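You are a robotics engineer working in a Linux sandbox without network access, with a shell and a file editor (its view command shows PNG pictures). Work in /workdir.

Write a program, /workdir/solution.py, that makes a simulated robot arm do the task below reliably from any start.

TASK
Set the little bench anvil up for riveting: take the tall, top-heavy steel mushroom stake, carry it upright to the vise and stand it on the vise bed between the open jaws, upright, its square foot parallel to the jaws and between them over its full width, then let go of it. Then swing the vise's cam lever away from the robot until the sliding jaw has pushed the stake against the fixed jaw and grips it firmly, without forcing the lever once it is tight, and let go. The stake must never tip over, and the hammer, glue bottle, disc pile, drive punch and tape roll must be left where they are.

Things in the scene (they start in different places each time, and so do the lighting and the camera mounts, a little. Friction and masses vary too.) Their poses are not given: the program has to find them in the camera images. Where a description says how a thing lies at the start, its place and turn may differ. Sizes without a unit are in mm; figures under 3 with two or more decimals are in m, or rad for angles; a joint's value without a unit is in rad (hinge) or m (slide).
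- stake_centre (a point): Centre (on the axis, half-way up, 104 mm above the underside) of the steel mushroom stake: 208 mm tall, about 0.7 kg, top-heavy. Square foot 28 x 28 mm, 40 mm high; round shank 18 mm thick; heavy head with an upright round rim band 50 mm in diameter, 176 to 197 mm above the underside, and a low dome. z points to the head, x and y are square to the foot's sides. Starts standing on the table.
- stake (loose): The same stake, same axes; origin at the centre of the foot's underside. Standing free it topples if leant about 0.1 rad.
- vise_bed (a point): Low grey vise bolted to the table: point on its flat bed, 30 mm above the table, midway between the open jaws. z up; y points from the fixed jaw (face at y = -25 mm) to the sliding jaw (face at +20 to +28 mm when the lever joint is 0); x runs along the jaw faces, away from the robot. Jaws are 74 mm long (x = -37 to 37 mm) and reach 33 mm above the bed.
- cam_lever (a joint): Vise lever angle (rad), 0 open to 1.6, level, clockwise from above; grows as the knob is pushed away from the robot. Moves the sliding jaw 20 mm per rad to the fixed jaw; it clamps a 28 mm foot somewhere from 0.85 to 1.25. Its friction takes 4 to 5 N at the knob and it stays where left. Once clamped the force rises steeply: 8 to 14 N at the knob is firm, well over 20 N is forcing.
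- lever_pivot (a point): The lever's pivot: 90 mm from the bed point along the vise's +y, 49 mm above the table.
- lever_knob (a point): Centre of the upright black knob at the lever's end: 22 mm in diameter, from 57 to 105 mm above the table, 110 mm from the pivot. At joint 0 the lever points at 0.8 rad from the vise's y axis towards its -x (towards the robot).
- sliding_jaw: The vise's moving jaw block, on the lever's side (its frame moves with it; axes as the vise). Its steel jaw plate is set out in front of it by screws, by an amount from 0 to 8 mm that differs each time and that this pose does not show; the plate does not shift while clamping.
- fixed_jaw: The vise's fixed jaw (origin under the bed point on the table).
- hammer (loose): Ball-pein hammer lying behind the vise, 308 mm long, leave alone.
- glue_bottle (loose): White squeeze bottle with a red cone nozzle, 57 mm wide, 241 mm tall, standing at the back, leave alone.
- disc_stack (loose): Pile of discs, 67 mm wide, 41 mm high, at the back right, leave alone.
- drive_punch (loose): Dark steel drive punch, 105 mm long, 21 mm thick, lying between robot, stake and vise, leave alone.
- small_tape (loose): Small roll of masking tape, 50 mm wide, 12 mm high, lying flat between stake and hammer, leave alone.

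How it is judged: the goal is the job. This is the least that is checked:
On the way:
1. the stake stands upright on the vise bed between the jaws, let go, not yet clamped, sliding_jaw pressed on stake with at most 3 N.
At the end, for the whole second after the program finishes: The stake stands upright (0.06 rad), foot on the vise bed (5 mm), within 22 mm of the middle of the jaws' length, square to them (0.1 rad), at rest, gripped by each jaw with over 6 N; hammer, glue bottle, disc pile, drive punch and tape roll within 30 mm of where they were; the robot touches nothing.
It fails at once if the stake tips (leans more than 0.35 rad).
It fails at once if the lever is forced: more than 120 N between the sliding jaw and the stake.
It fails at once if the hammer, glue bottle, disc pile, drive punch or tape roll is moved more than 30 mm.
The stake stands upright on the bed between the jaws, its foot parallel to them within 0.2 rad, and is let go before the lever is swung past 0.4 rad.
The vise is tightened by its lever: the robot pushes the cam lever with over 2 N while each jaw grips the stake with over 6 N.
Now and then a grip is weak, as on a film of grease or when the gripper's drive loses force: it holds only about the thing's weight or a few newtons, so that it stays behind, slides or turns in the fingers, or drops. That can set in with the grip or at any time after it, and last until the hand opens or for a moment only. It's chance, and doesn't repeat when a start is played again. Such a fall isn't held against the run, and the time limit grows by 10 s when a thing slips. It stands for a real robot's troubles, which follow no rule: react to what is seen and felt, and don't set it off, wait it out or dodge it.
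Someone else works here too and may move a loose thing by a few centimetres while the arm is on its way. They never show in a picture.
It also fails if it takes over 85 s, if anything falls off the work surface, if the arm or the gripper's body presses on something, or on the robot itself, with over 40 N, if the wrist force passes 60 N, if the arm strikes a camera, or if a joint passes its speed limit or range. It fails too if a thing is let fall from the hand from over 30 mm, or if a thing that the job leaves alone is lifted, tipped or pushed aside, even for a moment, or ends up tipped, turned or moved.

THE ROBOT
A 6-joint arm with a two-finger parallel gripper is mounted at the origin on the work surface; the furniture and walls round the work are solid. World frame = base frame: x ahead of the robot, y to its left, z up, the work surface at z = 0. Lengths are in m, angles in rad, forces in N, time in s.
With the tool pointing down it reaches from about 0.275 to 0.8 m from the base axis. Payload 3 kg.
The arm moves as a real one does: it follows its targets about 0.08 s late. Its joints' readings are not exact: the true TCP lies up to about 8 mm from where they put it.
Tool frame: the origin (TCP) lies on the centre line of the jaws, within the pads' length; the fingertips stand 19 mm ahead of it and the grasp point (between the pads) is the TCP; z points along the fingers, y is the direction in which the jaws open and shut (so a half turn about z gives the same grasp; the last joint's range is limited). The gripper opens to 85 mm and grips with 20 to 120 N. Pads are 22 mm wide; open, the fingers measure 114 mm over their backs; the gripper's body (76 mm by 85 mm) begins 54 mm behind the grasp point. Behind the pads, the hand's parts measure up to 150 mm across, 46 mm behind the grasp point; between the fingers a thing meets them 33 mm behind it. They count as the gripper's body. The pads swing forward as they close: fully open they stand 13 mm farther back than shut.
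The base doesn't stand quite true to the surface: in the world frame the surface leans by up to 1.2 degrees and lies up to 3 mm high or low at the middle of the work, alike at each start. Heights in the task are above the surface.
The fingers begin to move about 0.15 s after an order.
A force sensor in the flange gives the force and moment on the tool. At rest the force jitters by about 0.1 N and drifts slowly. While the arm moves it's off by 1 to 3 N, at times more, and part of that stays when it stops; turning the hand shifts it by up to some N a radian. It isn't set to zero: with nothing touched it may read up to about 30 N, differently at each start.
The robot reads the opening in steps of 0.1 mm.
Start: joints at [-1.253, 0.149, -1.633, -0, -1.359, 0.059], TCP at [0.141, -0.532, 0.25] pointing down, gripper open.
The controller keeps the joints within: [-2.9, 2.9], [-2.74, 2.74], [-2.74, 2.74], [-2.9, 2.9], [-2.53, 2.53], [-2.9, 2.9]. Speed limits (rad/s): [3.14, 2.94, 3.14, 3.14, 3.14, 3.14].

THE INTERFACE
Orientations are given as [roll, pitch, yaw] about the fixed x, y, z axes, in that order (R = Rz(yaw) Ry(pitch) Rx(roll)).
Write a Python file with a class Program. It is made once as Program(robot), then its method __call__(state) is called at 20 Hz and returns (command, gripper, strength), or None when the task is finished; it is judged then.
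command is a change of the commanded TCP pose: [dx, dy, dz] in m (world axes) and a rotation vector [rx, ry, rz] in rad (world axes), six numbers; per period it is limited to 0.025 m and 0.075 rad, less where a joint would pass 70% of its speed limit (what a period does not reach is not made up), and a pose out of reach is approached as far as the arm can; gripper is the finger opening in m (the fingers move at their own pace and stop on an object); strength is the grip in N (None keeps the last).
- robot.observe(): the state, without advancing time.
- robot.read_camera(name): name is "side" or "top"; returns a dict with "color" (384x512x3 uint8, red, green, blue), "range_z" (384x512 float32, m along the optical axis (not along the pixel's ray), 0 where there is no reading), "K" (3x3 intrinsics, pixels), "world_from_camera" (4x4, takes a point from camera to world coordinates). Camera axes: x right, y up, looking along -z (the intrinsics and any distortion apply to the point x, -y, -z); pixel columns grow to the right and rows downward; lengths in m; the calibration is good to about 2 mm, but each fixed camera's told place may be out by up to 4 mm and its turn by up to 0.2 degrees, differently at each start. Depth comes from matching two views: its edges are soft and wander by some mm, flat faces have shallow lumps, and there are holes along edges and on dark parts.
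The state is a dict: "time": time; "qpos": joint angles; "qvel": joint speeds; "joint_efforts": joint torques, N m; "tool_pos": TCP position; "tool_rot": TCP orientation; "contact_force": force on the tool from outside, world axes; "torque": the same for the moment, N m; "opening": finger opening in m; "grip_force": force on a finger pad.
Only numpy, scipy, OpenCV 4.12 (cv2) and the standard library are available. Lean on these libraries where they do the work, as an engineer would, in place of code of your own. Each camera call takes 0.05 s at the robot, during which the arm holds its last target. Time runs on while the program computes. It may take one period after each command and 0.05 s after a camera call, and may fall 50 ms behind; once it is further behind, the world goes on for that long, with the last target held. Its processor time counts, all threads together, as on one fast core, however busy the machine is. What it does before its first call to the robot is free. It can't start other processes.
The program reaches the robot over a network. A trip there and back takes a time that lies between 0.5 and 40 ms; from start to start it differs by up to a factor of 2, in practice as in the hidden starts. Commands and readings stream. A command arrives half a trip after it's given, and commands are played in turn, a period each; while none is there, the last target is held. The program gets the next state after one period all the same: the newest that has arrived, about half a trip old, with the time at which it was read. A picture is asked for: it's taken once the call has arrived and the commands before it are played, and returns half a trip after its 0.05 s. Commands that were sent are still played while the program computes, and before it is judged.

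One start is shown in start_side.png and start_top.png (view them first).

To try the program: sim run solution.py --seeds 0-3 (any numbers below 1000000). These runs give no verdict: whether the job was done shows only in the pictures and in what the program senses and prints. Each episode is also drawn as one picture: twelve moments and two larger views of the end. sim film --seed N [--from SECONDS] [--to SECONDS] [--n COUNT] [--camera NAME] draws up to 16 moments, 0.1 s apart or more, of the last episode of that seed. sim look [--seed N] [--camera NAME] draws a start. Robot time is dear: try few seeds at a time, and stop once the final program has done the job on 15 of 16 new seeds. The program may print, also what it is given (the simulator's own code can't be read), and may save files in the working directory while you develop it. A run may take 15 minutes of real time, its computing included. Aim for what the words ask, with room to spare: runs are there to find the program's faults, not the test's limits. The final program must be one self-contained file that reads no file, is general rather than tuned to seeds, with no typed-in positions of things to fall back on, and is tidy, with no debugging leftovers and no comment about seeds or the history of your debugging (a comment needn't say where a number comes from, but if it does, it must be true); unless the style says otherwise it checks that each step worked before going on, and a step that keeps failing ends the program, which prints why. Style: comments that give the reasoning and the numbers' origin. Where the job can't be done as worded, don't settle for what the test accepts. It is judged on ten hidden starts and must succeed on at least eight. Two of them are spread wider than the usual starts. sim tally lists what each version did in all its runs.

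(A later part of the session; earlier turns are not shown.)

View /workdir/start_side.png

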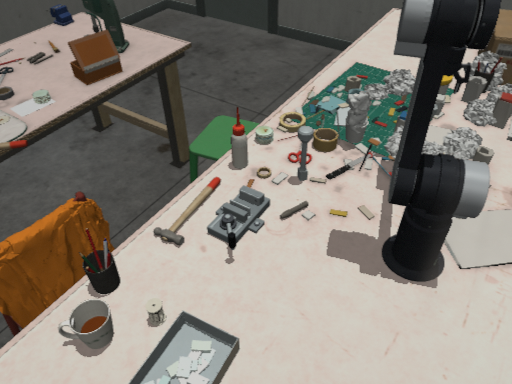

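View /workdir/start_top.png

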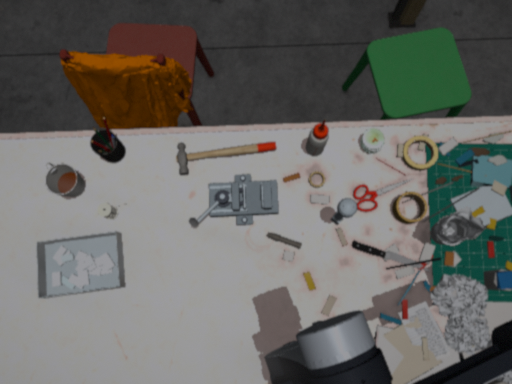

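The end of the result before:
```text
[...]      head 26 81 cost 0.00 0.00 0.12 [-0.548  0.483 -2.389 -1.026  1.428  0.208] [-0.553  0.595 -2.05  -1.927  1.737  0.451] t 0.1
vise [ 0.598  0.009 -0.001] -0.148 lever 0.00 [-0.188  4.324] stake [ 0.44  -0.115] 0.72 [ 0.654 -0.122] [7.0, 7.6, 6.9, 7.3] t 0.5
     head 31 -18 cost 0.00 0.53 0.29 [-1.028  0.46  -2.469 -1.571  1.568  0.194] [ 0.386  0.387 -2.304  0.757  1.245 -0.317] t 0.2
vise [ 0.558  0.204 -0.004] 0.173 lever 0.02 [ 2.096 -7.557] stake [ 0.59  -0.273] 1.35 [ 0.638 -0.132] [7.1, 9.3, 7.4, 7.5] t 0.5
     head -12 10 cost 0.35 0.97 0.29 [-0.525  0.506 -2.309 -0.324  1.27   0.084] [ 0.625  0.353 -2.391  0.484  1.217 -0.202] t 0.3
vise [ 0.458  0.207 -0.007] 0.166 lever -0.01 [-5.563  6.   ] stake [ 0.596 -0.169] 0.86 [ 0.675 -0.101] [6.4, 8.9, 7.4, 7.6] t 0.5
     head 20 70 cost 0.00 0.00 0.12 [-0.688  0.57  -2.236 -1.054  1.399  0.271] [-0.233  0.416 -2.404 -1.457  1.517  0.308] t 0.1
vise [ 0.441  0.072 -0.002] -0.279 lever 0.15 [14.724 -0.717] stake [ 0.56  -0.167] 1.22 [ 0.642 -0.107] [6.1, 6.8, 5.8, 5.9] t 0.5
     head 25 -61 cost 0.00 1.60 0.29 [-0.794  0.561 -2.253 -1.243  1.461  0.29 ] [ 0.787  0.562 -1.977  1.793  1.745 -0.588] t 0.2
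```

```bash
cd /workdir; cat > tail.py <<'E'

import pickle as _pk, time as _t
_P=Program
class _R:
    def __init__(s,r,p): s.r=r;s.p=p
    def observe(s): return s.r.observe()
    def read_camera(s,n):
        c=s.r.read_camera(n); s.p.pics.append((s.p.arm.state['time'],n,c)); return c
class Program(_P):
    def __init__(s,robot):
        s.pics=[];s.log=[];super().__init__(_R(robot,s))
        np.set_printoptions(precision=4,suppress=True,linewidth=150)
    def __call__(s,st):
        try: r=super().__call__(st)
        except Exception:
            import traceback;print(traceback.format_exc());r=None
        g=s.steps;names=[]
        while g is not None and g.gi_frame is not None: names.append(g.gi_code.co_name);g=g.gi_yieldfrom
        s.log.append(dict(st,target=s.arm.target,op=s.arm.opening,ph='/'.join(names[1:4]),held=getattr(s,'held',None),npics=len(s.pics)))
        if not hasattr(s,'fn'): s.fn='data/r_%d'%(int(_t.time()*1000)%10**8);print(s.fn);s.n=0;s.k=0
        if r is None or len(s.log)%10==0:
            with open(s.fn,'ab') as f: _pk.dump((s.log[s.n:],s.pics[s.k:]),f)
            s.n=len(s.log);s.k=len(s.pics)
        return r
E
cat > go.sh <<'E'
cat solution.py tail.py > dev.py; sim run dev.py --seeds $1 $2
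E
cat > lg.py <<'E'
import pickle,sys,numpy as np
np.set_printoptions(precision=2,suppress=True,linewidth=200,floatmode='fixed')
def load(fn):
    L=[];P=[];f=open('data/r_'+str(fn),'rb')
    while 1:
        try:a,b=pickle.load(f)
        except EOFError:return L,P
        L+=a;P+=b
if __name__=='__main__':
    L,P=load(sys.argv[1])
    if len(sys.argv)<3:
        ph=None
        for l in L:
            if l['ph']!=ph: ph=l['ph'];print('%.2f'%l['time'],ph,l['qpos'],(l['tool_pos']-l['target'][:3,3])*1000)
    else:
        a,b,k=map(float,sys.argv[2:5]);L=[l for l in L if a<=l['time']<=b];z=L[0]
        for l in L[::int(k)]:
            R=l['target'][:3,:3]
            print('%.2f'%l['time'],l['ph'][:22].ljust(22),l['tool_pos']*1000,(l['tool_pos']-l['target'][:3,3])*1000,'F',(l['contact_force']-z['contact_force'])@R,'M',(l['torque']-z['torque'])@R,'%.1f %.1f %.0f'%(l['op']*1000,l['opening']*1000,l['grip_force']))
E
sh go.sh 0 --film
```

```text
seed 0: ran (50.66 s, 1.63 s of it while the program computed)
  peaks (forces smoothed over 0.04 s; joint_speed as a share of its limit): {'wrist_N': 15.07, 'joint_speed': 0.48}
  printed:
    data/r_24620655
     15.2 s  weight 8.5 N
     20.0 s  in hand 6.7 [-0.006   0.0054  0.0027  0.0307  0.0207 -0.0003] turn -0.245
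     20.9 s  in hand 6.6 [-0.0007  0.0002 -0.0001 -0.002   0.0091 -0.0002] turn -0.029
     27.5 s  touch at -0.0041, 9.1 N
     30.1 s  standing 6.2 [-0.0055  0.0021 -0.0003  0.0008 -0.0045  0.    ]
     48.2 s  lever 0.93 push 12.1
     49.0 s  clamped 6.3 [ 0.0004 -0.0112  0.0267  0.0067 -0.028   0.0001] lever 0.88
seed 0 drawn, picture: /workdir/pics/film_14_0.png
1 run
```

View /workdir/pics/film_14_0.png

```bash
cd /workdir; python3 lg.py 24620655; python3 lg.py 24620655 9.5 15.5 1; python3 lg.py 24620655 25.5 29 1;python3 lg.py 24620655 39 48.2 2
```

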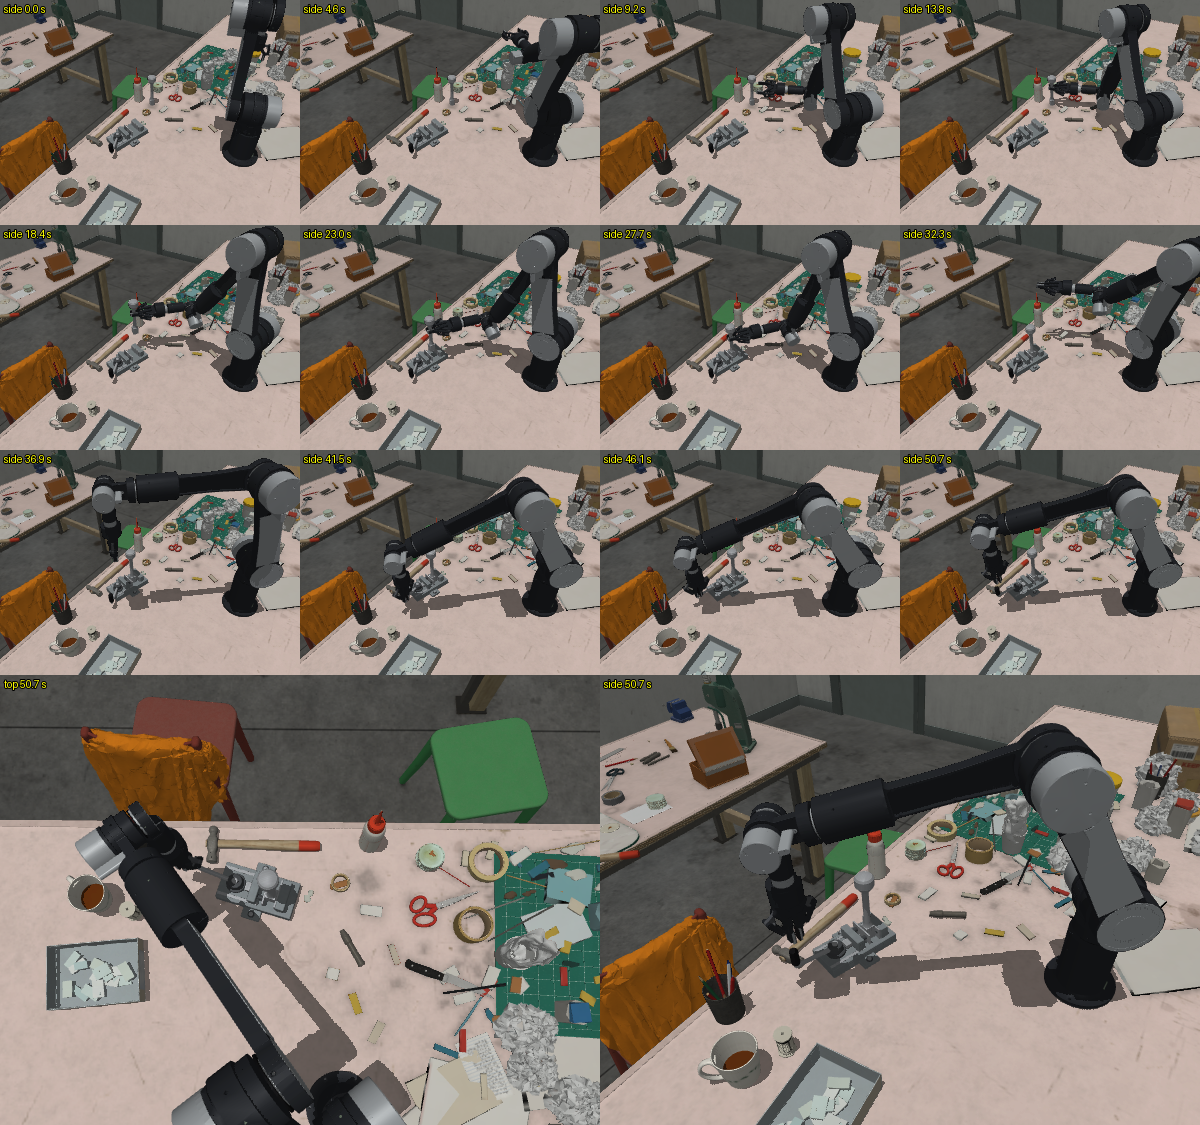

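```text
0.00 wait/step [-1.25  0.15 -1.63  0.00 -1.36  0.06] [0.00 0.00 0.00]
0.05 move/follow/step [-1.25  0.15 -1.63  0.00 -1.36  0.06] [-0.00  0.01 -1.38]
1.60 pick/travel/move_joints [-1.25  0.12 -1.51  0.00 -1.51  0.06] [-0.29 -0.07 -2.69]
6.56 pick/move/follow [-0.83 -0.10 -2.47 -1.36  1.37  0.73] [ 0.04 -0.35  1.83]
8.01 pick/reach_in/move [-0.82  0.49 -2.41 -1.28  1.49  0.23] [-3.75  4.83 -1.71]
9.97 pick/close_on_shank/grip [-0.60  0.53 -2.31 -1.06  1.42  0.24] [-0.52 -0.06  0.51]
10.70 pick/close_on_shank/wait [-0.59  0.53 -2.31 -1.06  1.42  0.24] [0.26 0.37 0.47]
13.50 pick/close_on_shank/grip [-0.59  0.53 -2.31 -1.06  1.42  0.24] [0.27 0.33 0.48]
13.85 carry/move/follow [-0.59  0.53 -2.31 -1.06  1.42  0.24] [0.28 0.31 0.34]
14.85 carry/wait/step [-0.59  0.46 -2.33 -1.07  1.39  0.29] [ 0.16 -0.59  0.51]
15.15 carry/move/follow [-0.59  0.46 -2.33 -1.07  1.39  0.29] [ 0.11 -0.48  0.42]
16.40 carry/follow/step [-0.60  0.17 -2.39 -1.12  1.29  0.50] [ 0.03 -0.43  0.43]
19.45 carry/move/follow [-0.14  0.12 -2.45 -1.14  1.30  0.49] [ 0.18 -0.47  0.56]
19.70 set_down/wait/step [-0.14  0.12 -2.45 -1.14  1.30  0.49] [ 0.01 -0.10  0.55]
20.00 set_down/move/follow [-0.14  0.12 -2.45 -1.14  1.30  0.49] [ 0.22 -0.17  0.36]
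20.65 set_down/wait/step [-0.14  0.12 -2.46 -1.14  1.31  0.52] [-0.73  0.59 -0.93]
20.95 set_down/move/follow [-0.14  0.12 -2.46 -1.13  1.31  0.52] [-0.52  0.06  0.43]
22.44 set_down/wait/step [-0.14  0.25 -2.44 -1.11  1.36  0.42] [-0.51  0.97  0.38]
22.64 set_down/move/follow [-0.14  0.26 -2.44 -1.11  1.36  0.42] [-0.44  0.95 -0.08]
24.84 set_down/step [-0.14  0.37 -2.42 -1.09  1.40  0.34] [ 0.51 -1.50  0.89]
27.19 set_down/wait/step [-0.14  0.41 -2.41 -1.09  1.41  0.31] [ 0.18 -0.12  1.99]
28.39 set_down/grip/wait [-0.14  0.41 -2.41 -1.09  1.41  0.31] [ 0.50 -0.27  1.06]
29.14 set_down/move/follow [-0.14  0.42 -2.41 -1.09  1.41  0.31] [0.59 0.08 0.35]
31.52 clamp/travel/move_joints [-0.33 -0.16 -2.53 -1.35  1.36  0.77] [-4.50  3.14 -2.76]
36.87 clamp/move/follow [ 0.70  0.22 -1.39 -0.02 -1.53  0.03] [ 0.06 -0.18  2.36]
38.92 clamp/wait/step [ 0.70  0.40 -1.68 -0.02 -1.06  0.05] [-0.28 -0.05  0.86]
39.22 clamp/step [ 0.70  0.41 -1.68 -0.02 -1.06  0.05] [-1.36 -1.26  0.24]
45.82 clamp/wait/step [ 0.64  0.67 -1.31 -0.02 -1.17  1.06] [-4.22  4.08  0.21]
46.32 clamp/move/follow [ 0.64  0.67 -1.30 -0.02 -1.18  1.07] [-3.95  3.76  0.06]
47.82 clamp/wait/step [ 0.65  0.64 -1.35 -0.02 -1.16  0.93] [ 0.20 -0.29  0.60]
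48.22 clamp/move/follow [ 0.65  0.64 -1.35 -0.02 -1.16  0.93] [ 0.08 -0.21 -0.37]
49.02  [ 0.65  0.55 -1.27 -0.02 -1.32  0.93] [ 0.36 -0.44 -0.82]
9.52 pick/reach_in/move     [ 556.95 -103.71  138.46] [-8.47 -5.03  0.61] F [0.00 0.00 0.00] M [0.00 0.00 0.00] 85.0 85.0 0
9.57 pick/reach_in/move     [ 560.29 -102.01  138.45] [-8.64 -5.02  0.60] F [0.63 0.24 0.30] M [ 0.02  0.02 -0.00] 85.0 85.0 0
9.62 pick/reach_in/move     [ 563.82 -100.17  138.43] [-8.50 -4.79  0.59] F [0.65 0.61 1.15] M [-0.00  0.01  0.00] 85.0 85.0 0
9.67 pick/reach_in/move     [567.42 -98.28 138.41] [-8.02 -4.40  0.58] F [ 1.06  0.73 -0.07] M [-0.01  0.03  0.01] 85.0 85.0 0
9.72 pick/reach_in/move     [570.93 -96.42 138.40] [-7.24 -3.84  0.58] F [-0.14  0.04  0.08] M [-0.01  0.00 -0.00] 85.0 85.0 0
9.77 pick/reach_in/move     [574.21 -94.69 138.38] [-6.20 -3.18  0.56] F [ 0.69 -0.41  0.19] M [ 0.01  0.02 -0.00] 85.0 85.0 0
9.82 pick/reach_in/move     [577.17 -93.13 138.37] [-4.91 -2.42  0.55] F [0.34 0.08 1.13] M [ 0.00  0.03 -0.00] 85.0 85.0 0
9.87 pick/reach_in/move     [579.67 -91.83 138.35] [-3.44 -1.61  0.54] F [ 0.15 -0.10  0.42] M [0.00 0.02 0.00] 85.0 85.0 0
9.92 pick/reach_in/move     [581.62 -90.81 138.34] [-1.84 -0.76  0.53] F [ 0.71 -0.08  0.71] M [-0.01  0.04 -0.00] 85.0 85.0 0
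9.97 pick/close_on_shank/gr [582.93 -90.11 138.32] [-0.52 -0.06  0.51] F [ 0.10  0.05 -0.11] M [-0.01  0.03  0.01] 52.0 85.0 0
10.20 pick/close_on_shank/gr [583.71 -89.69 138.29] [0.25 0.36 0.47] F [0.43 0.09 0.07] M [ 0.01  0.01 -0.01] 52.0 85.0 0
10.25 pick/close_on_shank/gr [583.72 -89.69 138.29] [0.26 0.36 0.48] F [ 0.66 -0.07 -0.05] M [ 0.00  0.02 -0.01] 52.0 85.0 0
10.30 pick/close_on_shank/gr [583.72 -89.69 138.30] [0.26 0.36 0.48] F [0.53 0.12 0.11] M [0.01 0.02 0.01] 52.0 85.0 0
10.35 pick/close_on_shank/gr [583.72 -89.69 138.30] [0.26 0.36 0.49] F [0.34 0.10 0.12] M [ 0.00  0.01 -0.00] 52.0 79.5 0
10.40 pick/close_on_shank/gr [583.72 -89.69 138.30] [0.26 0.36 0.48] F [ 0.37 -0.07  0.12] M [ 0.01  0.01 -0.01] 52.0 72.8 0
10.45 pick/close_on_shank/gr [583.72 -89.69 138.29] [0.26 0.36 0.48] F [ 0.29 -0.09  0.19] M [ 0.00  0.01 -0.01] 52.0 65.8 0
10.50 pick/close_on_shank/gr [583.72 -89.69 138.30] [0.27 0.36 0.48] F [ 0.54 -0.13  0.27] M [ 0.01  0.01 -0.00] 52.0 58.5 0
10.55 pick/close_on_shank/gr [583.72 -89.68 138.30] [0.26 0.37 0.49] F [ 0.41 -0.11  0.43] M [ 0.00  0.01 -0.01] 52.0 52.5 0
10.60 pick/close_on_shank/gr [583.72 -89.69 138.29] [0.26 0.36 0.48] F [0.73 0.03 0.49] M [0.01 0.01 0.00] 52.0 52.0 0
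10.65 pick/close_on_shank/gr [583.72 -89.69 138.29] [0.26 0.36 0.48] F [ 0.54 -0.09  0.30] M [ 0.00  0.00 -0.01] 52.0 52.0 0
10.70 pick/close_on_shank/wa [583.71 -89.68 138.28] [0.26 0.37 0.47] F [ 0.37 -0.01  0.35] M [ 0.01  0.00 -0.01] 52.0 52.0 0
10.75 pick/close_on_shank/wa [583.72 -89.68 138.29] [0.26 0.37 0.48] F [ 0.38 -0.31 -0.02] M [ 0.00  0.01 -0.01] 52.0 52.0 0
10.80 pick/close_on_shank/wa [583.71 -89.68 138.28] [0.25 0.37 0.47] F [ 0.28 -0.09  0.21] M [0.01 0.01 0.00] 52.0 52.0 0
10.85 pick/close_on_shank/wa [583.72 -89.69 138.29] [0.27 0.36 0.48] F [ 0.33 -0.10  0.18] M [ 0.01  0.01 -0.01] 52.0 52.0 0
10.90 pick/close_on_shank/wa [583.72 -89.69 138.29] [0.26 0.36 0.48] F [ 0.64 -0.12  0.33] M [0.01 0.01 0.01] 52.0 52.0 0
10.95 pick/close_on_shank/wa [583.73 -89.68 138.31] [0.27 0.37 0.49] F [ 0.48 -0.08  0.18] M [ 0.01  0.01 -0.00] 52.0 52.0 0
11.00 pick/close_on_shank/wa [583.72 -89.70 138.29] [0.26 0.35 0.48] F [0.24 0.01 0.43] M [ 0.01  0.01 -0.01] 52.0 52.0 0
11.05 pick/close_on_shank/wa [583.72 -89.69 138.29] [0.26 0.36 0.48] F [ 0.44 -0.07  0.21] M [0.02 0.02 0.00] 52.0 52.0 0
11.10 pick/close_on_shank/wa [583.71 -89.70 138.28] [0.25 0.35 0.47] F [0.52 0.20 0.13] M [ 0.01  0.01 -0.01] 51.2 52.0 0
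11.15 pick/close_on_shank/wa [583.72 -89.70 138.30] [0.26 0.35 0.49] F [ 0.19 -0.06  0.22] M [ 0.01  0.01 -0.01] 50.4 52.0 0
11.20 pick/close_on_shank/wa [583.72 -89.69 138.29] [0.26 0.36 0.48] F [0.49 0.04 0.31] M [ 0.01  0.01 -0.00] 49.6 52.0 0
11.25 pick/close_on_shank/wa [583.72 -89.69 138.30] [0.27 0.36 0.48] F [0.35 0.08 0.16] M [ 0.00  0.01 -0.01] 48.8 52.0 0
11.30 pick/close_on_shank/wa [583.72 -89.69 138.29] [0.26 0.36 0.47] F [0.50 0.01 0.20] M [ 0.00  0.01 -0.01] 48.0 51.2 0
11.35 pick/close_on_shank/wa [583.71 -89.68 138.29] [0.26 0.37 0.47] F [ 0.34 -0.07  0.15] M [ 0.01  0.00 -0.00] 47.2 50.4 0
11.40 pick/close_on_shank/wa [583.72 -89.69 138.30] [0.26 0.36 0.49] F [ 0.74 -0.00 -0.03] M [ 0.01  0.01 -0.00] 46.4 49.6 0
11.45 pick/close_on_shank/wa [583.72 -89.70 138.29] [0.26 0.35 0.48] F [ 0.42 -0.22  0.02] M [0.01 0.01 0.00] 45.6 48.8 0
11.50 pick/close_on_shank/wa [583.72 -89.69 138.30] [0.26 0.36 0.49] F [ 0.30 -0.24  0.11] M [ 0.01  0.00 -0.01] 44.8 48.0 0
11.55 pick/close_on_shank/wa [583.72 -89.69 138.29] [0.26 0.37 0.48] F [ 0.52 -0.15  0.49] M [ 0.01  0.01 -0.00] 44.0 47.2 0
11.60 pick/close_on_shank/wa [583.72 -89.69 138.29] [0.26 0.36 0.48] F [ 0.38 -0.08  0.03] M [ 0.01  0.01 -0.01] 43.2 46.4 0
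11.65 pick/close_on_shank/wa [583.72 -89.69 138.29] [0.26 0.36 0.48] F [ 0.52 -0.27  0.18] M [ 0.00  0.01 -0.00] 42.4 45.6 0
11.70 pick/close_on_shank/wa [583.72 -89.69 138.29] [0.26 0.36 0.48] F [ 0.14 -0.02  0.12] M [ 0.01  0.01 -0.00] 41.6 44.8 0
11.75 pick/close_on_shank/wa [583.72 -89.69 138.30] [0.27 0.36 0.49] F [0.45 0.18 0.14] M [ 0.00  0.00 -0.00] 40.8 44.0 0
11.80 pick/close_on_shank/wa [583.72 -89.69 138.28] [0.26 0.36 0.47] F [ 0.54 -0.01  0.41] M [ 0.01  0.01 -0.00] 40.0 43.2 0
11.85 pick/close_on_shank/wa [583.72 -89.69 138.29] [0.26 0.36 0.48] F [ 0.48 -0.03  0.04] M [ 0.01  0.00 -0.01] 39.2 42.4 0
11.90 pick/close_on_shank/wa [583.71 -89.68 138.28] [0.26 0.37 0.47] F [0.26 0.05 0.30] M [ 0.00  0.01 -0.01] 38.4 41.6 0
11.95 pick/close_on_shank/wa [583.72 -89.69 138.28] [0.26 0.36 0.47] F [0.12 0.05 0.23] M [0.01 0.01 0.00] 37.6 40.8 0
12.00 pick/close_on_shank/wa [583.72 -89.69 138.29] [0.26 0.36 0.48] F [ 0.50 -0.08  0.22] M [-0.00  0.00 -0.00] 36.8 40.0 0
12.05 pick/close_on_shank/wa [583.72 -89.70 138.30] [0.26 0.35 0.48] F [ 0.34 -0.11 -0.00] M [ 0.01  0.01 -0.01] 36.0 39.2 0
12.10 pick/close_on_shank/wa [583.72 -89.68 138.29] [0.26 0.37 0.48] F [0.20 0.11 0.05] M [ 0.01  0.00 -0.01] 35.2 38.4 0
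12.15 pick/close_on_shank/wa [583.72 -89.70 138.28] [0.26 0.35 0.47] F [0.37 0.00 0.24] M [ 0.00 -0.00 -0.00] 34.4 37.6 0
12.20 pick/close_on_shank/wa [583.71 -89.68 138.28] [0.26 0.37 0.47] F [0.45 0.02 0.37] M [ 0.00 -0.01 -0.01] 33.6 36.8 0
12.25 pick/close_on_shank/wa [583.72 -89.69 138.30] [0.26 0.36 0.48] F [ 0.37 -0.01  0.37] M [ 0.01  0.01 -0.00] 32.8 36.0 0
12.30 pick/close_on_shank/wa [583.72 -89.70 138.30] [0.26 0.36 0.48] F [ 0.20 -0.20  0.15] M [ 0.01 -0.01 -0.00] 32.0 35.2 0
12.35 pick/close_on_shank/wa [583.72 -89.68 138.30] [0.26 0.37 0.48] F [0.26 0.11 0.33] M [ 0.01  0.01 -0.00] 31.2 34.4 0
12.40 pick/close_on_shank/wa [583.72 -89.70 138.30] [0.27 0.35 0.49] F [ 0.53 -0.11  0.19] M [ 0.01  0.01 -0.00] 30.4 33.6 0
12.45 pick/close_on_shank/wa [583.72 -89.69 138.30] [0.26 0.36 0.48] F [0.44 0.02 0.11] M [0.02 0.01 0.00] 29.6 32.8 0
12.50 pick/close_on_shank/wa [583.72 -89.69 138.30] [0.26 0.36 0.49] F [0.56 0.11 0.38] M [ 0.01  0.00 -0.01] 28.8 32.0 0
12.55 pick/close_on_shank/wa [583.72 -89.70 138.29] [0.26 0.35 0.47] F [0.49 0.04 0.22] M [ 0.01 -0.00 -0.01] 28.0 31.2 0
12.60 pick/close_on_shank/wa [583.71 -89.69 138.28] [0.26 0.36 0.47] F [0.44 0.20 0.50] M [ 0.00  0.01 -0.01] 27.2 30.4 0
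12.65 pick/close_on_shank/wa [583.72 -89.69 138.29] [0.26 0.36 0.48] F [ 0.50 -0.01  0.35] M [ 0.00 -0.00 -0.01] 26.4 29.6 0
12.70 pick/close_on_shank/wa [583.72 -89.69 138.30] [0.26 0.36 0.48] F [ 0.31 -0.11  0.45] M [ 0.01  0.00 -0.00] 25.6 28.8 0
12.75 pick/close_on_shank/wa [583.72 -89.69 138.29] [0.26 0.36 0.47] F [ 0.49 -0.05  0.10] M [ 0.02 -0.00 -0.01] 24.8 28.0 0
12.80 pick/close_on_shank/wa [583.72 -89.69 138.29] [0.26 0.36 0.48] F [ 0.52 -0.19  0.33] M [ 0.00  0.01 -0.01] 24.0 27.2 0
12.85 pick/close_on_shank/wa [583.72 -89.70 138.30] [0.27 0.35 0.49] F [ 0.39 -0.08  0.14] M [ 0.01  0.01 -0.01] 23.2 26.4 0
12.90 pick/close_on_shank/wa [583.71 -89.70 138.29] [0.26 0.35 0.48] F [ 0.56 -0.23  0.42] M [ 0.01  0.00 -0.01] 22.4 25.6 0
12.95 pick/close_on_shank/wa [583.72 -89.68 138.30] [0.26 0.37 0.49] F [ 0.24 -0.17  0.11] M [ 0.00  0.00 -0.00] 21.6 24.8 0
13.00 pick/close_on_shank/wa [583.71 -89.69 138.28] [0.26 0.36 0.47] F [0.26 0.01 0.35] M [0.00 0.01 0.00] 20.8 24.0 0
13.05 pick/close_on_shank/wa [583.72 -89.69 138.30] [0.26 0.36 0.49] F [0.47 0.00 0.31] M [ 0.00  0.01 -0.01] 20.0 23.2 0
13.10 pick/close_on_shank/wa [583.72 -89.68 138.29] [0.26 0.37 0.47] F [ 0.00 -0.48  0.60] M [ 0.02  0.00 -0.01] 19.2 22.4 0
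13.15 pick/close_on_shank/wa [583.72 -89.67 138.28] [0.26 0.38 0.47] F [ 0.29 -0.22  0.84] M [ 0.03 -0.01 -0.01] 18.4 21.6 0
13.20 pick/close_on_shank/wa [583.72 -89.66 138.28] [0.26 0.39 0.47] F [ 0.56 -0.49  0.75] M [ 0.04 -0.00  0.00] 17.6 20.8 0
13.25 pick/close_on_shank/wa [583.73 -89.69 138.30] [0.27 0.36 0.48] F [ 0.40 -0.06  0.44] M [ 0.00 -0.01 -0.00] 16.8 20.0 0
13.30 pick/close_on_shank/wa [583.72 -89.68 138.29] [0.26 0.37 0.47] F [-0.20  0.05  0.36] M [ 0.03 -0.01 -0.00] 16.0 19.2 0
13.35 pick/close_on_shank/wa [583.72 -89.68 138.28] [0.26 0.37 0.46] F [ 0.55 -0.24  0.31] M [ 0.03 -0.00  0.01] 15.2 18.5 0
13.40 pick/close_on_shank/wa [583.73 -89.72 138.29] [0.27 0.33 0.48] F [ 0.50  1.06 -0.33] M [-0.21  0.01 -0.07] 14.4 17.7 6
13.45 pick/close_on_shank/wa [583.72 -89.73 138.29] [0.26 0.32 0.48] F [ 0.59  1.00 -0.40] M [-0.22  0.00 -0.11] 13.6 17.2 19
13.50 pick/close_on_shank/gr [583.73 -89.72 138.30] [0.27 0.33 0.48] F [ 0.35  1.32 -0.09] M [-0.23 -0.02 -0.11] 0.0 17.2 19
13.55 pick/close_on_shank/gr [583.73 -89.74 138.30] [0.27 0.32 0.49] F [ 0.38  1.39 -0.32] M [-0.27 -0.02 -0.13] 0.0 16.4 53
13.60 pick/close_on_shank/gr [583.73 -89.74 138.31] [0.28 0.31 0.50] F [ 0.43  1.65 -0.46] M [-0.30 -0.03 -0.14] 0.0 15.9 70
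13.65 pick/close_on_shank/gr [583.73 -89.74 138.31] [0.27 0.31 0.49] F [ 0.33  1.53 -0.32] M [-0.31 -0.03 -0.14] 0.0 15.5 88
13.70 pick/close_on_shank/gr [583.73 -89.74 138.30] [0.27 0.31 0.49] F [ 0.35  1.78 -0.27] M [-0.31 -0.02 -0.14] 0.0 15.5 88
13.75 pick/close_on_shank/gr [583.73 -89.74 138.30] [0.27 0.31 0.49] F [ 0.45  1.63 -0.64] M [-0.31 -0.03 -0.15] 0.0 15.5 88
13.80 pick/close_on_shank/gr [583.73 -89.74 138.30] [0.27 0.31 0.48] F [ 0.40  1.72 -0.58] M [-0.31 -0.02 -0.16] 0.0 15.5 88
13.85 carry/move/follow      [583.73 -89.74 138.31] [0.28 0.31 0.34] F [ 0.35  1.73 -0.32] M [-0.30 -0.02 -0.14] 0.0 15.5 88
13.90 carry/move/follow      [583.73 -89.75 138.30] [ 0.28  0.29 -0.12] F [ 0.51  1.76 -0.46] M [-0.31 -0.03 -0.15] 0.0 15.5 88
13.95 carry/move/follow      [583.73 -89.74 138.30] [ 0.28  0.28 -0.88] F [ 0.44  1.52 -0.46] M [-0.30 -0.02 -0.15] 0.0 15.5 88
14.00 carry/move/follow      [583.73 -89.73 138.30] [ 0.29  0.27 -1.90] F [ 0.46  1.81 -0.12] M [-0.33 -0.02 -0.19] 0.0 15.5 88
14.05 carry/move/follow      [583.76 -89.79 138.26] [ 0.33  0.19 -3.22] F [ 2.94  1.98 -0.27] M [-0.40  0.44 -0.17] 0.0 15.5 88
14.10 carry/move/follow      [583.83 -89.85 138.30] [ 0.40  0.10 -4.67] F [-0.64  0.79 -0.39] M [-0.21 -0.26 -0.12] 0.0 15.5 88
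14.15 carry/move/follow      [584.20 -90.25 138.40] [ 0.79 -0.32 -6.24] F [-8.25 -1.07  0.45] M [ 0.04 -1.46  0.01] 0.0 15.5 88
14.20 carry/move/follow      [584.62 -90.73 139.26] [ 1.22 -0.85 -7.19] F [-9.10  0.04  0.76] M [-0.03 -1.59 -0.01] 0.0 15.5 88
14.25 carry/move/follow      [584.62 -90.79 141.37] [ 1.23 -0.94 -6.99] F [-8.46  0.04  0.98] M [-0.01 -1.51 -0.00] 0.0 15.5 88
14.30 carry/move/follow      [584.43 -90.67 144.10] [ 1.06 -0.86 -6.21] F [-8.19 -0.30  0.92] M [ 0.00 -1.45 -0.00] 0.0 15.5 88
14.35 carry/move/follow      [584.26 -90.59 146.81] [ 0.90 -0.81 -5.46] F [-8.11 -0.07  1.09] M [ 0.02 -1.43 -0.01] 0.0 15.5 88
14.40 carry/move/follow      [584.20 -90.66 149.19] [ 0.85 -0.92 -4.99] F [-8.31  0.91  0.92] M [-0.01 -1.45  0.00] 0.0 15.5 88
14.45 carry/move/follow      [584.16 -90.72 151.50] [ 0.83 -1.01 -4.49] F [-8.32  0.17  0.89] M [-0.03 -1.44 -0.00] 0.0 15.5 88
14.50 carry/move/follow      [583.95 -90.62 153.67] [ 0.63 -0.94 -3.99] F [-7.61 -0.51  1.19] M [ 0.03 -1.41 -0.01] 0.0 15.5 88
14.55 carry/move/follow      [583.78 -90.52 155.71] [ 0.47 -0.88 -3.44] F [-8.25 -0.13  0.62] M [ 0.02 -1.44 -0.01] 0.0 15.5 88
14.60 carry/move/follow      [583.67 -90.51 157.57] [ 0.37 -0.89 -2.85] F [-8.17 -0.13  1.00] M [ 0.00 -1.44 -0.01] 0.0 15.5 88
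14.65 carry/move/follow      [583.60 -90.49 159.22] [ 0.31 -0.89 -2.22] F [-8.43  0.17  0.79] M [-0.00 -1.45 -0.01] 0.0 15.5 88
< truncated lines 133-195 >
...[ 0.27 -0.07  1.92] F [ 7.46 -1.77  0.73] M [ 0.28  1.38 -0.01] 21.6 18.3 1
27.84 set_down/wait/step     [528.35 186.74 162.88] [ 0.24 -0.04  1.90] F [ 7.23 -3.21  0.40] M [ 0.47  1.34 -0.01] 22.4 19.2 1
27.89 set_down/wait/step     [528.37 186.72 162.89] [ 0.26 -0.06  1.90] F [ 7.12 -2.87  1.42] M [ 0.51  1.27 -0.03] 23.2 19.9 1
27.94 set_down/wait/step     [528.36 186.72 162.88] [ 0.25 -0.07  1.89] F [ 6.79 -2.14  0.11] M [ 0.34  1.26 -0.02] 24.0 20.8 1
27.99 set_down/wait/step     [528.35 186.74 162.87] [ 0.24 -0.05  1.88] F [ 7.29 -3.14  0.19] M [ 0.46  1.34 -0.02] 24.8 21.5 1
28.04 set_down/wait/step     [528.43 186.68 162.66] [ 0.32 -0.10  1.67] F [ 9.88 -3.23  0.21] M [0.54 1.74 0.00] 25.6 22.4 1
28.09 set_down/wait/step     [528.48 186.64 162.47] [ 0.37 -0.14  1.48] F [ 8.84 -2.71  0.29] M [ 0.45  1.61 -0.01] 26.4 23.1 1
28.14 set_down/wait/step     [528.50 186.62 162.33] [ 0.39 -0.16  1.35] F [ 8.31 -2.90  0.04] M [ 0.44  1.53 -0.01] 27.2 24.0 1
28.19 set_down/wait/step     [528.52 186.60 162.25] [ 0.41 -0.18  1.26] F [ 8.23 -2.86 -0.75] M [ 0.43  1.46 -0.01] 28.0 24.7 1
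28.24 set_down/wait/step     [528.54 186.58 162.17] [ 0.43 -0.21  1.19] F [ 8.04 -2.34 -0.82] M [ 0.37  1.49 -0.02] 28.8 25.6 1
28.29 set_down/wait/step     [528.58 186.54 162.12] [ 0.47 -0.25  1.14] F [ 8.00 -0.77  0.20] M [0.07 1.41 0.01] 29.6 26.3 0
28.34 set_down/wait/step     [528.60 186.52 162.06] [ 0.50 -0.27  1.07] F [ 8.12 -0.50  0.15] M [ 0.04  1.42 -0.00] 30.4 27.2 0
28.39 set_down/grip/wait     [528.61 186.51 162.04] [ 0.50 -0.27  1.06] F [ 7.87 -0.53  0.04] M [ 0.06  1.42 -0.00] 85.0 27.9 0
28.44 set_down/grip/wait     [528.61 186.52 162.04] [ 0.50 -0.27  1.06] F [ 7.99 -0.37  0.09] M [ 0.06  1.42 -0.00] 85.0 28.8 0
28.49 set_down/grip/wait     [528.61 186.52 162.04] [ 0.50 -0.26  1.05] F [ 7.96 -0.27  0.00] M [0.06 1.42 0.01] 85.0 29.5 0
28.54 set_down/grip/wait     [528.61 186.52 162.02] [ 0.50 -0.26  1.03] F [ 7.80 -0.06  0.14] M [0.05 1.42 0.01] 85.0 30.4 0
28.59 set_down/grip/wait     [528.61 186.51 162.00] [ 0.50 -0.27  1.02] F [ 7.91 -0.38 -0.03] M [ 0.06  1.42 -0.00] 85.0 36.3 0
28.64 set_down/grip/wait     [528.61 186.51 162.00] [ 0.51 -0.27  1.02] F [ 7.98 -0.52 -0.13] M [0.04 1.42 0.01] 85.0 43.7 0
28.69 set_down/grip/wait     [528.61 186.52 161.95] [ 0.50 -0.27  0.97] F [ 8.13 -0.30  0.07] M [ 0.05  1.44 -0.00] 85.0 51.0 0
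28.74 set_down/grip/wait     [528.54 186.53 161.70] [ 0.43 -0.26  0.71] F [ 7.98 -0.63 -0.03] M [0.06 1.42 0.01] 85.0 58.4 0
28.79 set_down/grip/wait     [528.49 186.54 161.48] [ 0.38 -0.25  0.50] F [ 8.00 -0.50  0.32] M [ 0.07  1.43 -0.00] 85.0 65.7 0
28.84 set_down/grip/wait     [528.47 186.53 161.37] [ 0.36 -0.26  0.38] F [ 7.78 -0.70  0.55] M [ 0.06  1.42 -0.00] 85.0 72.7 0
28.89 set_down/grip/wait     [528.46 186.53 161.34] [ 0.35 -0.25  0.36] F [ 8.00 -0.36  0.33] M [0.05 1.43 0.00] 85.0 79.3 0
28.94 set_down/grip/wait     [528.45 186.54 161.34] [ 0.35 -0.24  0.35] F [ 8.05 -0.49  0.26] M [ 0.07  1.43 -0.00] 85.0 84.5 0
28.99 set_down/grip/wait     [528.46 186.54 161.34] [ 0.35 -0.25  0.36] F [ 8.07 -0.47  0.20] M [0.08 1.43 0.00] 85.0 85.0 0
39.02 clamp/wait/step        [473.96 346.72  81.97] [-0.24 -0.01  0.22] F [0.00 0.00 0.00] M [0.00 0.00 0.00] 10.0 10.0 0
39.12 clamp/wait/step        [473.96 346.72  81.97] [-0.24 -0.02  0.22] F [ 0.04 -0.08  0.18] M [ 0.00 -0.01 -0.01] 10.0 10.0 0
39.22 clamp/step             [473.96 346.72  81.97] [-1.36 -1.26  0.24] F [-0.06 -0.28  0.15] M [ 0.01 -0.00 -0.00] 10.0 10.0 0
39.32 clamp/step             [473.83 346.62  81.50] [-3.78 -3.82 -0.20] F [-0.29  0.06 -0.07] M [-0.01 -0.01 -0.01] 10.0 10.0 0
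39.42 clamp/step             [474.73 347.36  79.47] [-5.26 -5.47 -2.20] F [-1.28  0.52  0.39] M [-0.03 -0.05 -0.01] 10.0 10.0 0
39.52 clamp/step             [478.72 350.70  79.81] [-3.70 -4.44 -1.83] F [-0.87 -0.70  0.71] M [ 0.01 -0.04 -0.01] 10.0 10.0 0
39.62 clamp/step             [481.78 353.25  79.94] [-3.14 -4.13 -1.67] F [ 0.49 -0.12 -0.46] M [ 0.01 -0.04 -0.02] 10.0 10.0 0
39.72 clamp/step             [484.17 355.24  79.84] [-3.32 -4.30 -1.76] F [-0.03  0.39  0.82] M [-0.01 -0.04 -0.01] 10.0 10.0 0
39.82 clamp/step             [486.78 357.40  80.08] [-3.35 -4.23 -1.50] F [-1.09 -0.33  0.49] M [ 0.02 -0.04 -0.02] 10.0 10.0 0
39.92 clamp/step             [489.55 359.71  80.56] [-3.27 -3.92 -0.99] F [ 0.06 -0.26  0.55] M [ 0.01 -0.06 -0.02] 10.0 10.0 0
40.02 clamp/step             [492.38 362.05  81.15] [-3.20 -3.50 -0.39] F [-0.23 -0.64  0.77] M [ 0.01 -0.05 -0.01] 10.0 10.0 0
40.12 clamp/step             [494.85 364.08  81.43] [-3.54 -3.32 -0.09] F [-3.25  0.25  0.02] M [-0.15 -0.50 -0.03] 10.0 10.0 1
40.22 clamp/step             [496.99 365.88  81.37] [-4.26 -3.27 -0.14] F [-4.90  0.82  0.13] M [-0.27 -0.77 -0.02] 10.0 10.0 2
40.32 clamp/step             [499.91 368.25  81.39] [-4.26 -2.57 -0.10] F [-4.53  1.55  1.69] M [-0.44 -0.76 -0.01] 10.0 10.0 2
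40.42 clamp/step             [502.41 370.18  81.40] [-4.72 -2.22 -0.08] F [-4.03  7.33 -0.16] M [-1.34 -0.64  0.09] 10.0 10.0 2
40.52 clamp/step             [504.83 372.25  81.38] [-5.31 -1.64 -0.09] F [-4.15  6.05 -0.34] M [-1.03 -0.72  0.09] 10.0 10.0 1
40.62 clamp/step             [507.53 374.55  81.41] [-5.67 -0.74 -0.06] F [-4.21  3.46  0.66] M [-0.72 -0.70  0.07] 10.0 10.0 0
40.72 clamp/step             [510.11 376.73  81.45] [-6.18  0.13 -0.02] F [-4.88  3.47  0.08] M [-0.60 -0.75  0.06] 10.0 10.0 0
40.82 clamp/step             [512.69 378.90  81.49] [-6.73  1.09  0.02] F [-4.51  1.57  0.09] M [-0.47 -0.75  0.05] 10.0 10.0 0
40.92 clamp/step             [515.22 381.03  81.51] [-7.37  2.10  0.05] F [-4.70  1.30  0.13] M [-0.41 -0.79  0.05] 10.0 10.0 0
41.02 clamp/step             [517.73 383.12  81.52] [-8.06  3.16  0.06] F [-5.03  0.60  0.44] M [-0.34 -0.82  0.05] 10.0 10.0 0
41.12 clamp/step             [520.86 384.35  81.55] [-8.16  3.46  0.08] F [-5.41 -0.28 -0.00] M [-0.29 -0.81  0.04] 10.0 10.0 0
41.22 clamp/step             [524.11 385.40  81.59] [-8.16  3.68  0.11] F [-5.23 -0.07 -0.00] M [-0.26 -0.82  0.04] 10.0 10.0 0
41.32 clamp/step             [527.33 386.35  81.63] [-8.22  3.91  0.14] F [-4.60 -0.56  0.05] M [-0.26 -0.82  0.04] 10.0 10.0 0
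41.42 clamp/step             [530.60 387.20  81.66] [-8.26  4.13  0.16] F [-4.71 -0.94  0.28] M [-0.21 -0.83  0.03] 10.0 10.0 0
41.52 clamp/step             [533.87 387.97  81.69] [-8.30  4.35  0.18] F [-5.62 -1.19  0.30] M [-0.20 -0.86  0.01] 10.0 10.0 0
41.62 clamp/step             [537.17 388.64  81.72] [-8.33  4.59  0.19] F [-5.21 -0.98  0.21] M [-0.19 -0.86  0.03] 10.0 10.0 0
41.72 clamp/step             [540.51 389.21  81.77] [-8.34  4.83  0.22] F [-5.25 -1.68 -0.10] M [-0.15 -0.88  0.02] 10.0 10.0 0
41.82 clamp/step             [543.84 389.69  81.81] [-8.36  5.08  0.24] F [-5.69 -1.53 -0.03] M [-0.13 -0.86  0.02] 10.0 10.0 0
41.92 clamp/step             [547.19 390.07  81.85] [-7.07  5.37  0.28] F [-5.29 -1.42 -0.40] M [-0.09 -0.88  0.01] 10.0 10.0 0
42.02 clamp/step             [550.06 390.30  81.85] [-4.99  5.57  0.27] F [-4.86 -3.03 -0.08] M [-0.05 -0.83  0.01] 10.0 10.0 0
42.12 clamp/step             [551.60 389.46  81.72] [-4.23  4.71  0.14] F [-5.05 -3.43  0.62] M [ 0.06 -0.86 -0.00] 10.0 10.0 0
42.22 clamp/step             [552.68 388.43  81.72] [-3.94  3.66  0.13] F [-4.93 -3.53  0.53] M [-0.00 -0.87  0.01] 10.0 10.0 0
42.32 clamp/step             [553.61 388.15  81.74] [-3.79  3.37  0.15] F [-5.39 -2.49  0.66] M [-0.02 -0.91  0.01] 10.0 10.0 0
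42.42 clamp/step             [554.46 388.15  81.74] [-3.73  3.37  0.14] F [-5.59 -3.03  0.94] M [ 0.01 -0.89  0.02] 10.0 10.0 0
42.52 clamp/step             [555.24 388.18  81.76] [-3.72  3.40  0.16] F [-5.45 -3.23  0.22] M [ 0.02 -0.89  0.00] 10.0 10.0 0
42.62 clamp/step             [556.03 388.20  81.78] [-3.72  3.43  0.17] F [-5.31 -3.24  0.53] M [ 0.01 -0.89  0.01] 10.0 10.0 0
42.72 clamp/step             [556.83 388.22  81.79] [-3.71  3.46  0.18] F [-5.21 -3.45  0.72] M [ 0.02 -0.89  0.01] 10.0 10.0 0
42.82 clamp/step             [557.60 388.23  81.80] [-3.72  3.49  0.18] F [-5.03 -4.10  0.89] M [ 0.04 -0.89  0.01] 10.0 10.0 0
42.92 clamp/step             [558.38 388.19  81.81] [-3.72  3.47  0.19] F [-5.62 -3.15  0.52] M [ 0.01 -0.90 -0.00] 10.0 10.0 0
43.02 clamp/step             [559.17 388.19  81.82] [-3.71  3.50  0.19] F [-5.80 -3.33  0.57] M [ 0.01 -0.90  0.01] 10.0 10.0 0
43.12 clamp/step             [559.97 388.20  81.84] [-3.70  3.54  0.20] F [-5.67 -3.03  0.25] M [-0.01 -0.90  0.01] 10.0 10.0 0
43.22 clamp/step             [560.75 388.19  81.86] [-3.70  3.57  0.21] F [-5.61 -3.40  0.27] M [ 0.01 -0.90  0.01] 10.0 10.0 0
43.32 clamp/step             [561.53 388.16  81.86] [-3.70  3.59  0.20] F [-5.68 -3.50  0.33] M [ 0.03 -0.90 -0.00] 10.0 10.0 0
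43.42 clamp/step             [562.32 388.15  81.87] [-3.70  3.63  0.21] F [-5.88 -3.59  0.92] M [ 0.03 -0.92 -0.00] 10.0 10.0 0
43.52 clamp/step             [563.09 388.07  81.88] [-3.70  3.61  0.22] F [-5.88 -3.67  0.44] M [ 0.02 -0.91  0.00] 10.0 10.0 0
43.62 clamp/step             [563.89 388.04  81.89] [-3.69  3.64  0.22] F [-5.43 -3.45  0.35] M [-0.00 -0.91  0.01] 10.0 10.0 0
43.72 clamp/step             [564.68 388.01  81.90] [-3.68  3.67  0.23] F [-6.25 -3.14  0.60] M [ 0.01 -0.92  0.01] 10.0 10.0 0
43.82 clamp/step             [565.46 387.97  81.92] [-3.68  3.71  0.24] F [-5.42 -3.84  0.54] M [-0.00 -0.91  0.01] 10.0 10.0 0
43.92 clamp/step             [566.24 387.90  81.91] [-3.68  3.72  0.22] F [-5.34 -3.52  0.74] M [ 0.01 -0.90  0.01] 10.0 10.0 0
44.02 clamp/step             [567.01 387.82  81.93] [-3.69  3.72  0.23] F [-5.45 -2.81  0.11] M [-0.02 -0.87  0.00] 10.0 10.0 0
44.12 clamp/step             [567.80 387.77  81.94] [-3.68  3.76  0.24] F [-5.47 -3.29  0.38] M [-0.02 -0.90  0.01] 10.0 10.0 0
44.22 clamp/step             [568.58 387.69  81.96] [-3.67  3.78  0.25] F [-5.46 -3.76  0.82] M [ 0.00 -0.91  0.01] 10.0 10.0 0
44.32 clamp/step             [569.37 387.62  81.97] [-3.67  3.81  0.25] F [-6.03 -3.77  0.67] M [ 0.01 -0.92  0.01] 10.0 10.0 0
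44.42 clamp/step             [570.15 387.54  81.99] [-3.66  3.84  0.26] F [-6.29 -3.62  0.56] M [ 0.02 -0.92  0.00] 10.0 10.0 0
44.52 clamp/step             [570.91 387.40  81.98] [-3.68  3.80  0.25] F [-5.66 -3.55  0.36] M [-0.08 -0.93  0.01] 10.0 10.0 0
44.62 clamp/step             [571.69 387.30  82.01] [-3.67  3.83  0.27] F [-5.70 -3.26  0.15] M [-0.04 -0.92  0.01] 10.0 10.0 0
44.72 clamp/step             [572.48 387.20  82.01] [-3.65  3.84  0.26] F [-5.73 -3.70  0.58] M [-0.02 -0.91  0.00] 10.0 10.0 0
44.82 clamp/step             [573.26 387.11  82.03] [-3.65  3.88  0.28] F [-5.74 -3.58  0.18] M [-0.02 -0.90  0.00] 10.0 10.0 0
44.92 clamp/step             [574.03 387.00  82.03] [-3.65  3.91  0.27] F [-5.98 -4.18  0.54] M [-0.02 -0.91  0.01] 10.0 10.0 0
45.02 clamp/step             [574.81 386.90  82.05] [-3.65  3.94  0.27] F [-5.45 -3.62  0.07] M [-0.01 -0.91  0.01] 10.0 10.0 0
45.12 clamp/step             [575.59 386.79  82.06] [-3.64  3.97  0.28] F [-5.66 -3.43  0.54] M [-0.02 -0.91  0.00] 10.0 10.0 0
45.22 clamp/step             [576.36 386.68  82.08] [-3.63  4.01  0.29] F [-5.97 -3.67  0.35] M [ 0.01 -0.92  0.00] 10.0 10.0 0
45.32 clamp/step             [577.11 386.49  82.08] [-3.65  3.98  0.28] F [-6.17 -3.64  0.53] M [-0.09 -0.93  0.01] 10.0 10.0 0
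45.42 clamp/step             [577.90 386.34  82.11] [-3.63  3.99  0.30] F [-6.02 -3.35  0.44] M [-0.05 -0.92  0.00] 10.0 10.0 0
45.52 clamp/step             [578.67 386.20  82.11] [-3.63  4.01  0.29] F [-5.94 -3.55  0.54] M [-0.03 -0.92  0.00] 10.0 10.0 0
45.62 clamp/step             [579.16 386.01  82.06] [-3.90  3.99  0.24] F [-8.49 -2.55 -0.80] M [-0.19 -1.27  0.03] 10.0 10.0 0
45.72 clamp/step             [579.57 385.88  82.05] [-4.25  4.04  0.22] F [-9.96 -3.03 -1.58] M [-0.24 -1.49  0.05] 10.0 10.0 0
45.82 clamp/wait/step        [579.98 385.83  82.04] [-4.22  4.08  0.21] F [-12.12  -2.04  -2.32] M [-0.32 -1.77  0.07] 10.0 10.0 0
45.92 clamp/wait/step        [580.20 385.64  81.96] [-4.00  3.89  0.13] F [-11.88  -0.66  -2.62] M [-0.60 -1.72  0.08] 10.0 10.0 0
46.02 clamp/wait/step        [580.22 385.52  81.90] [-3.99  3.77  0.07] F [-12.00  -1.10  -2.82] M [-0.52 -1.81  0.09] 10.0 10.0 0
46.12 clamp/wait/step        [580.21 385.53  81.90] [-4.00  3.78  0.06] F [-12.19  -0.86  -2.89] M [-0.50 -1.81  0.09] 10.0 10.0 0
46.22 clamp/wait/step        [580.22 385.50  81.89] [-3.99  3.75  0.06] F [-11.86  -1.20  -2.87] M [-0.51 -1.82  0.08] 10.0 10.0 0
46.32 clamp/move/follow      [580.21 385.52  81.90] [-3.95  3.76  0.06] F [-12.07  -0.85  -2.69] M [-0.51 -1.81  0.10] 10.0 10.0 0
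46.42 clamp/move/follow      [580.22 385.53  81.89] [-3.58  3.71  0.06] F [-12.32  -0.89  -2.59] M [-0.51 -1.81  0.09] 10.0 10.0 0
46.52 clamp/move/follow      [580.22 385.52  81.89] [-2.88  3.60  0.07] F [-12.22  -1.15  -2.67] M [-0.49 -1.81  0.09] 10.0 10.0 0
46.62 clamp/move/follow      [580.20 385.50  81.89] [-1.88  3.41  0.07] F [-12.47  -0.10  -3.11] M [-0.64 -1.89  0.12] 10.0 10.0 0
46.72 clamp/move/follow      [580.19 385.46  81.87] [-0.60  3.17  0.07] F [-12.89   1.86  -3.42] M [-0.90 -1.92  0.14] 10.0 10.0 0
46.82 clamp/move/follow      [580.14 385.42  81.82] [0.85 2.89 0.03] F [-12.72   0.98  -4.24] M [-0.82 -1.92  0.13] 10.0 10.0 0
46.92 clamp/move/follow      [579.38 384.67  80.71] [ 1.74  1.87 -1.06] F [-2.09 -5.08 -0.34] M [ 0.06 -0.35 -0.02] 10.0 10.0 0
47.02 clamp/move/follow      [578.37 383.87  79.60] [ 2.45  0.80 -2.15] F [-0.49 -4.89  0.77] M [ 0.15 -0.12 -0.05] 10.0 10.0 0
47.12 clamp/move/follow      [576.86 382.79  80.24] [ 2.66 -0.56 -1.49] F [-0.15 -4.96  0.47] M [ 0.14 -0.13 -0.05] 10.0 10.0 0
47.22 clamp/move/follow      [575.70 381.91  81.46] [ 3.15 -1.70 -0.26] F [-0.06 -5.32  1.22] M [ 0.13 -0.13 -0.05] 10.0 10.0 0
47.32 clamp/move/follow      [574.69 381.17  82.12] [ 3.64 -2.68  0.42] F [ 0.33 -4.61  0.39] M [ 0.11 -0.11 -0.05] 10.0 10.0 0
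47.42 clamp/move/follow      [572.90 381.63  82.28] [ 3.14 -2.42  0.59] F [ 0.64 -4.89  0.46] M [ 0.11 -0.12 -0.04] 10.0 10.0 0
47.52 clamp/move/follow      [570.97 382.58  82.28] [ 2.22 -1.63  0.59] F [ 0.48 -3.96  1.16] M [ 0.11 -0.10 -0.04] 10.0 10.0 0
47.62 clamp/move/follow      [569.44 383.37  82.28] [ 1.40 -0.96  0.60] F [ 0.16 -3.95  0.74] M [ 0.11 -0.12 -0.04] 10.0 10.0 0
47.72 clamp/move/follow      [568.41 383.86  82.28] [ 0.73 -0.53  0.61] F [-0.08 -4.29  0.42] M [ 0.10 -0.11 -0.04] 10.0 10.0 0
47.82 clamp/wait/step        [567.84 384.11  82.27] [ 0.20 -0.29  0.60] F [ 0.34 -4.03  0.71] M [ 0.09 -0.11 -0.04] 10.0 10.0 0
47.92 clamp/wait/step        [567.70 384.17  82.27] [ 0.07 -0.22  0.60] F [ 0.40 -4.10  0.66] M [ 0.11 -0.10 -0.04] 10.0 10.0 0
48.02 clamp/wait/step        [567.70 384.18  82.26] [ 0.07 -0.22  0.59] F [ 0.59 -4.32  0.60] M [ 0.12 -0.10 -0.03] 10.0 10.0 0
48.12 clamp/wait/step        [567.71 384.19  82.27] [ 0.07 -0.20  0.60] F [ 0.18 -4.24  0.35] M [ 0.11 -0.10 -0.03] 10.0 10.0 0
```

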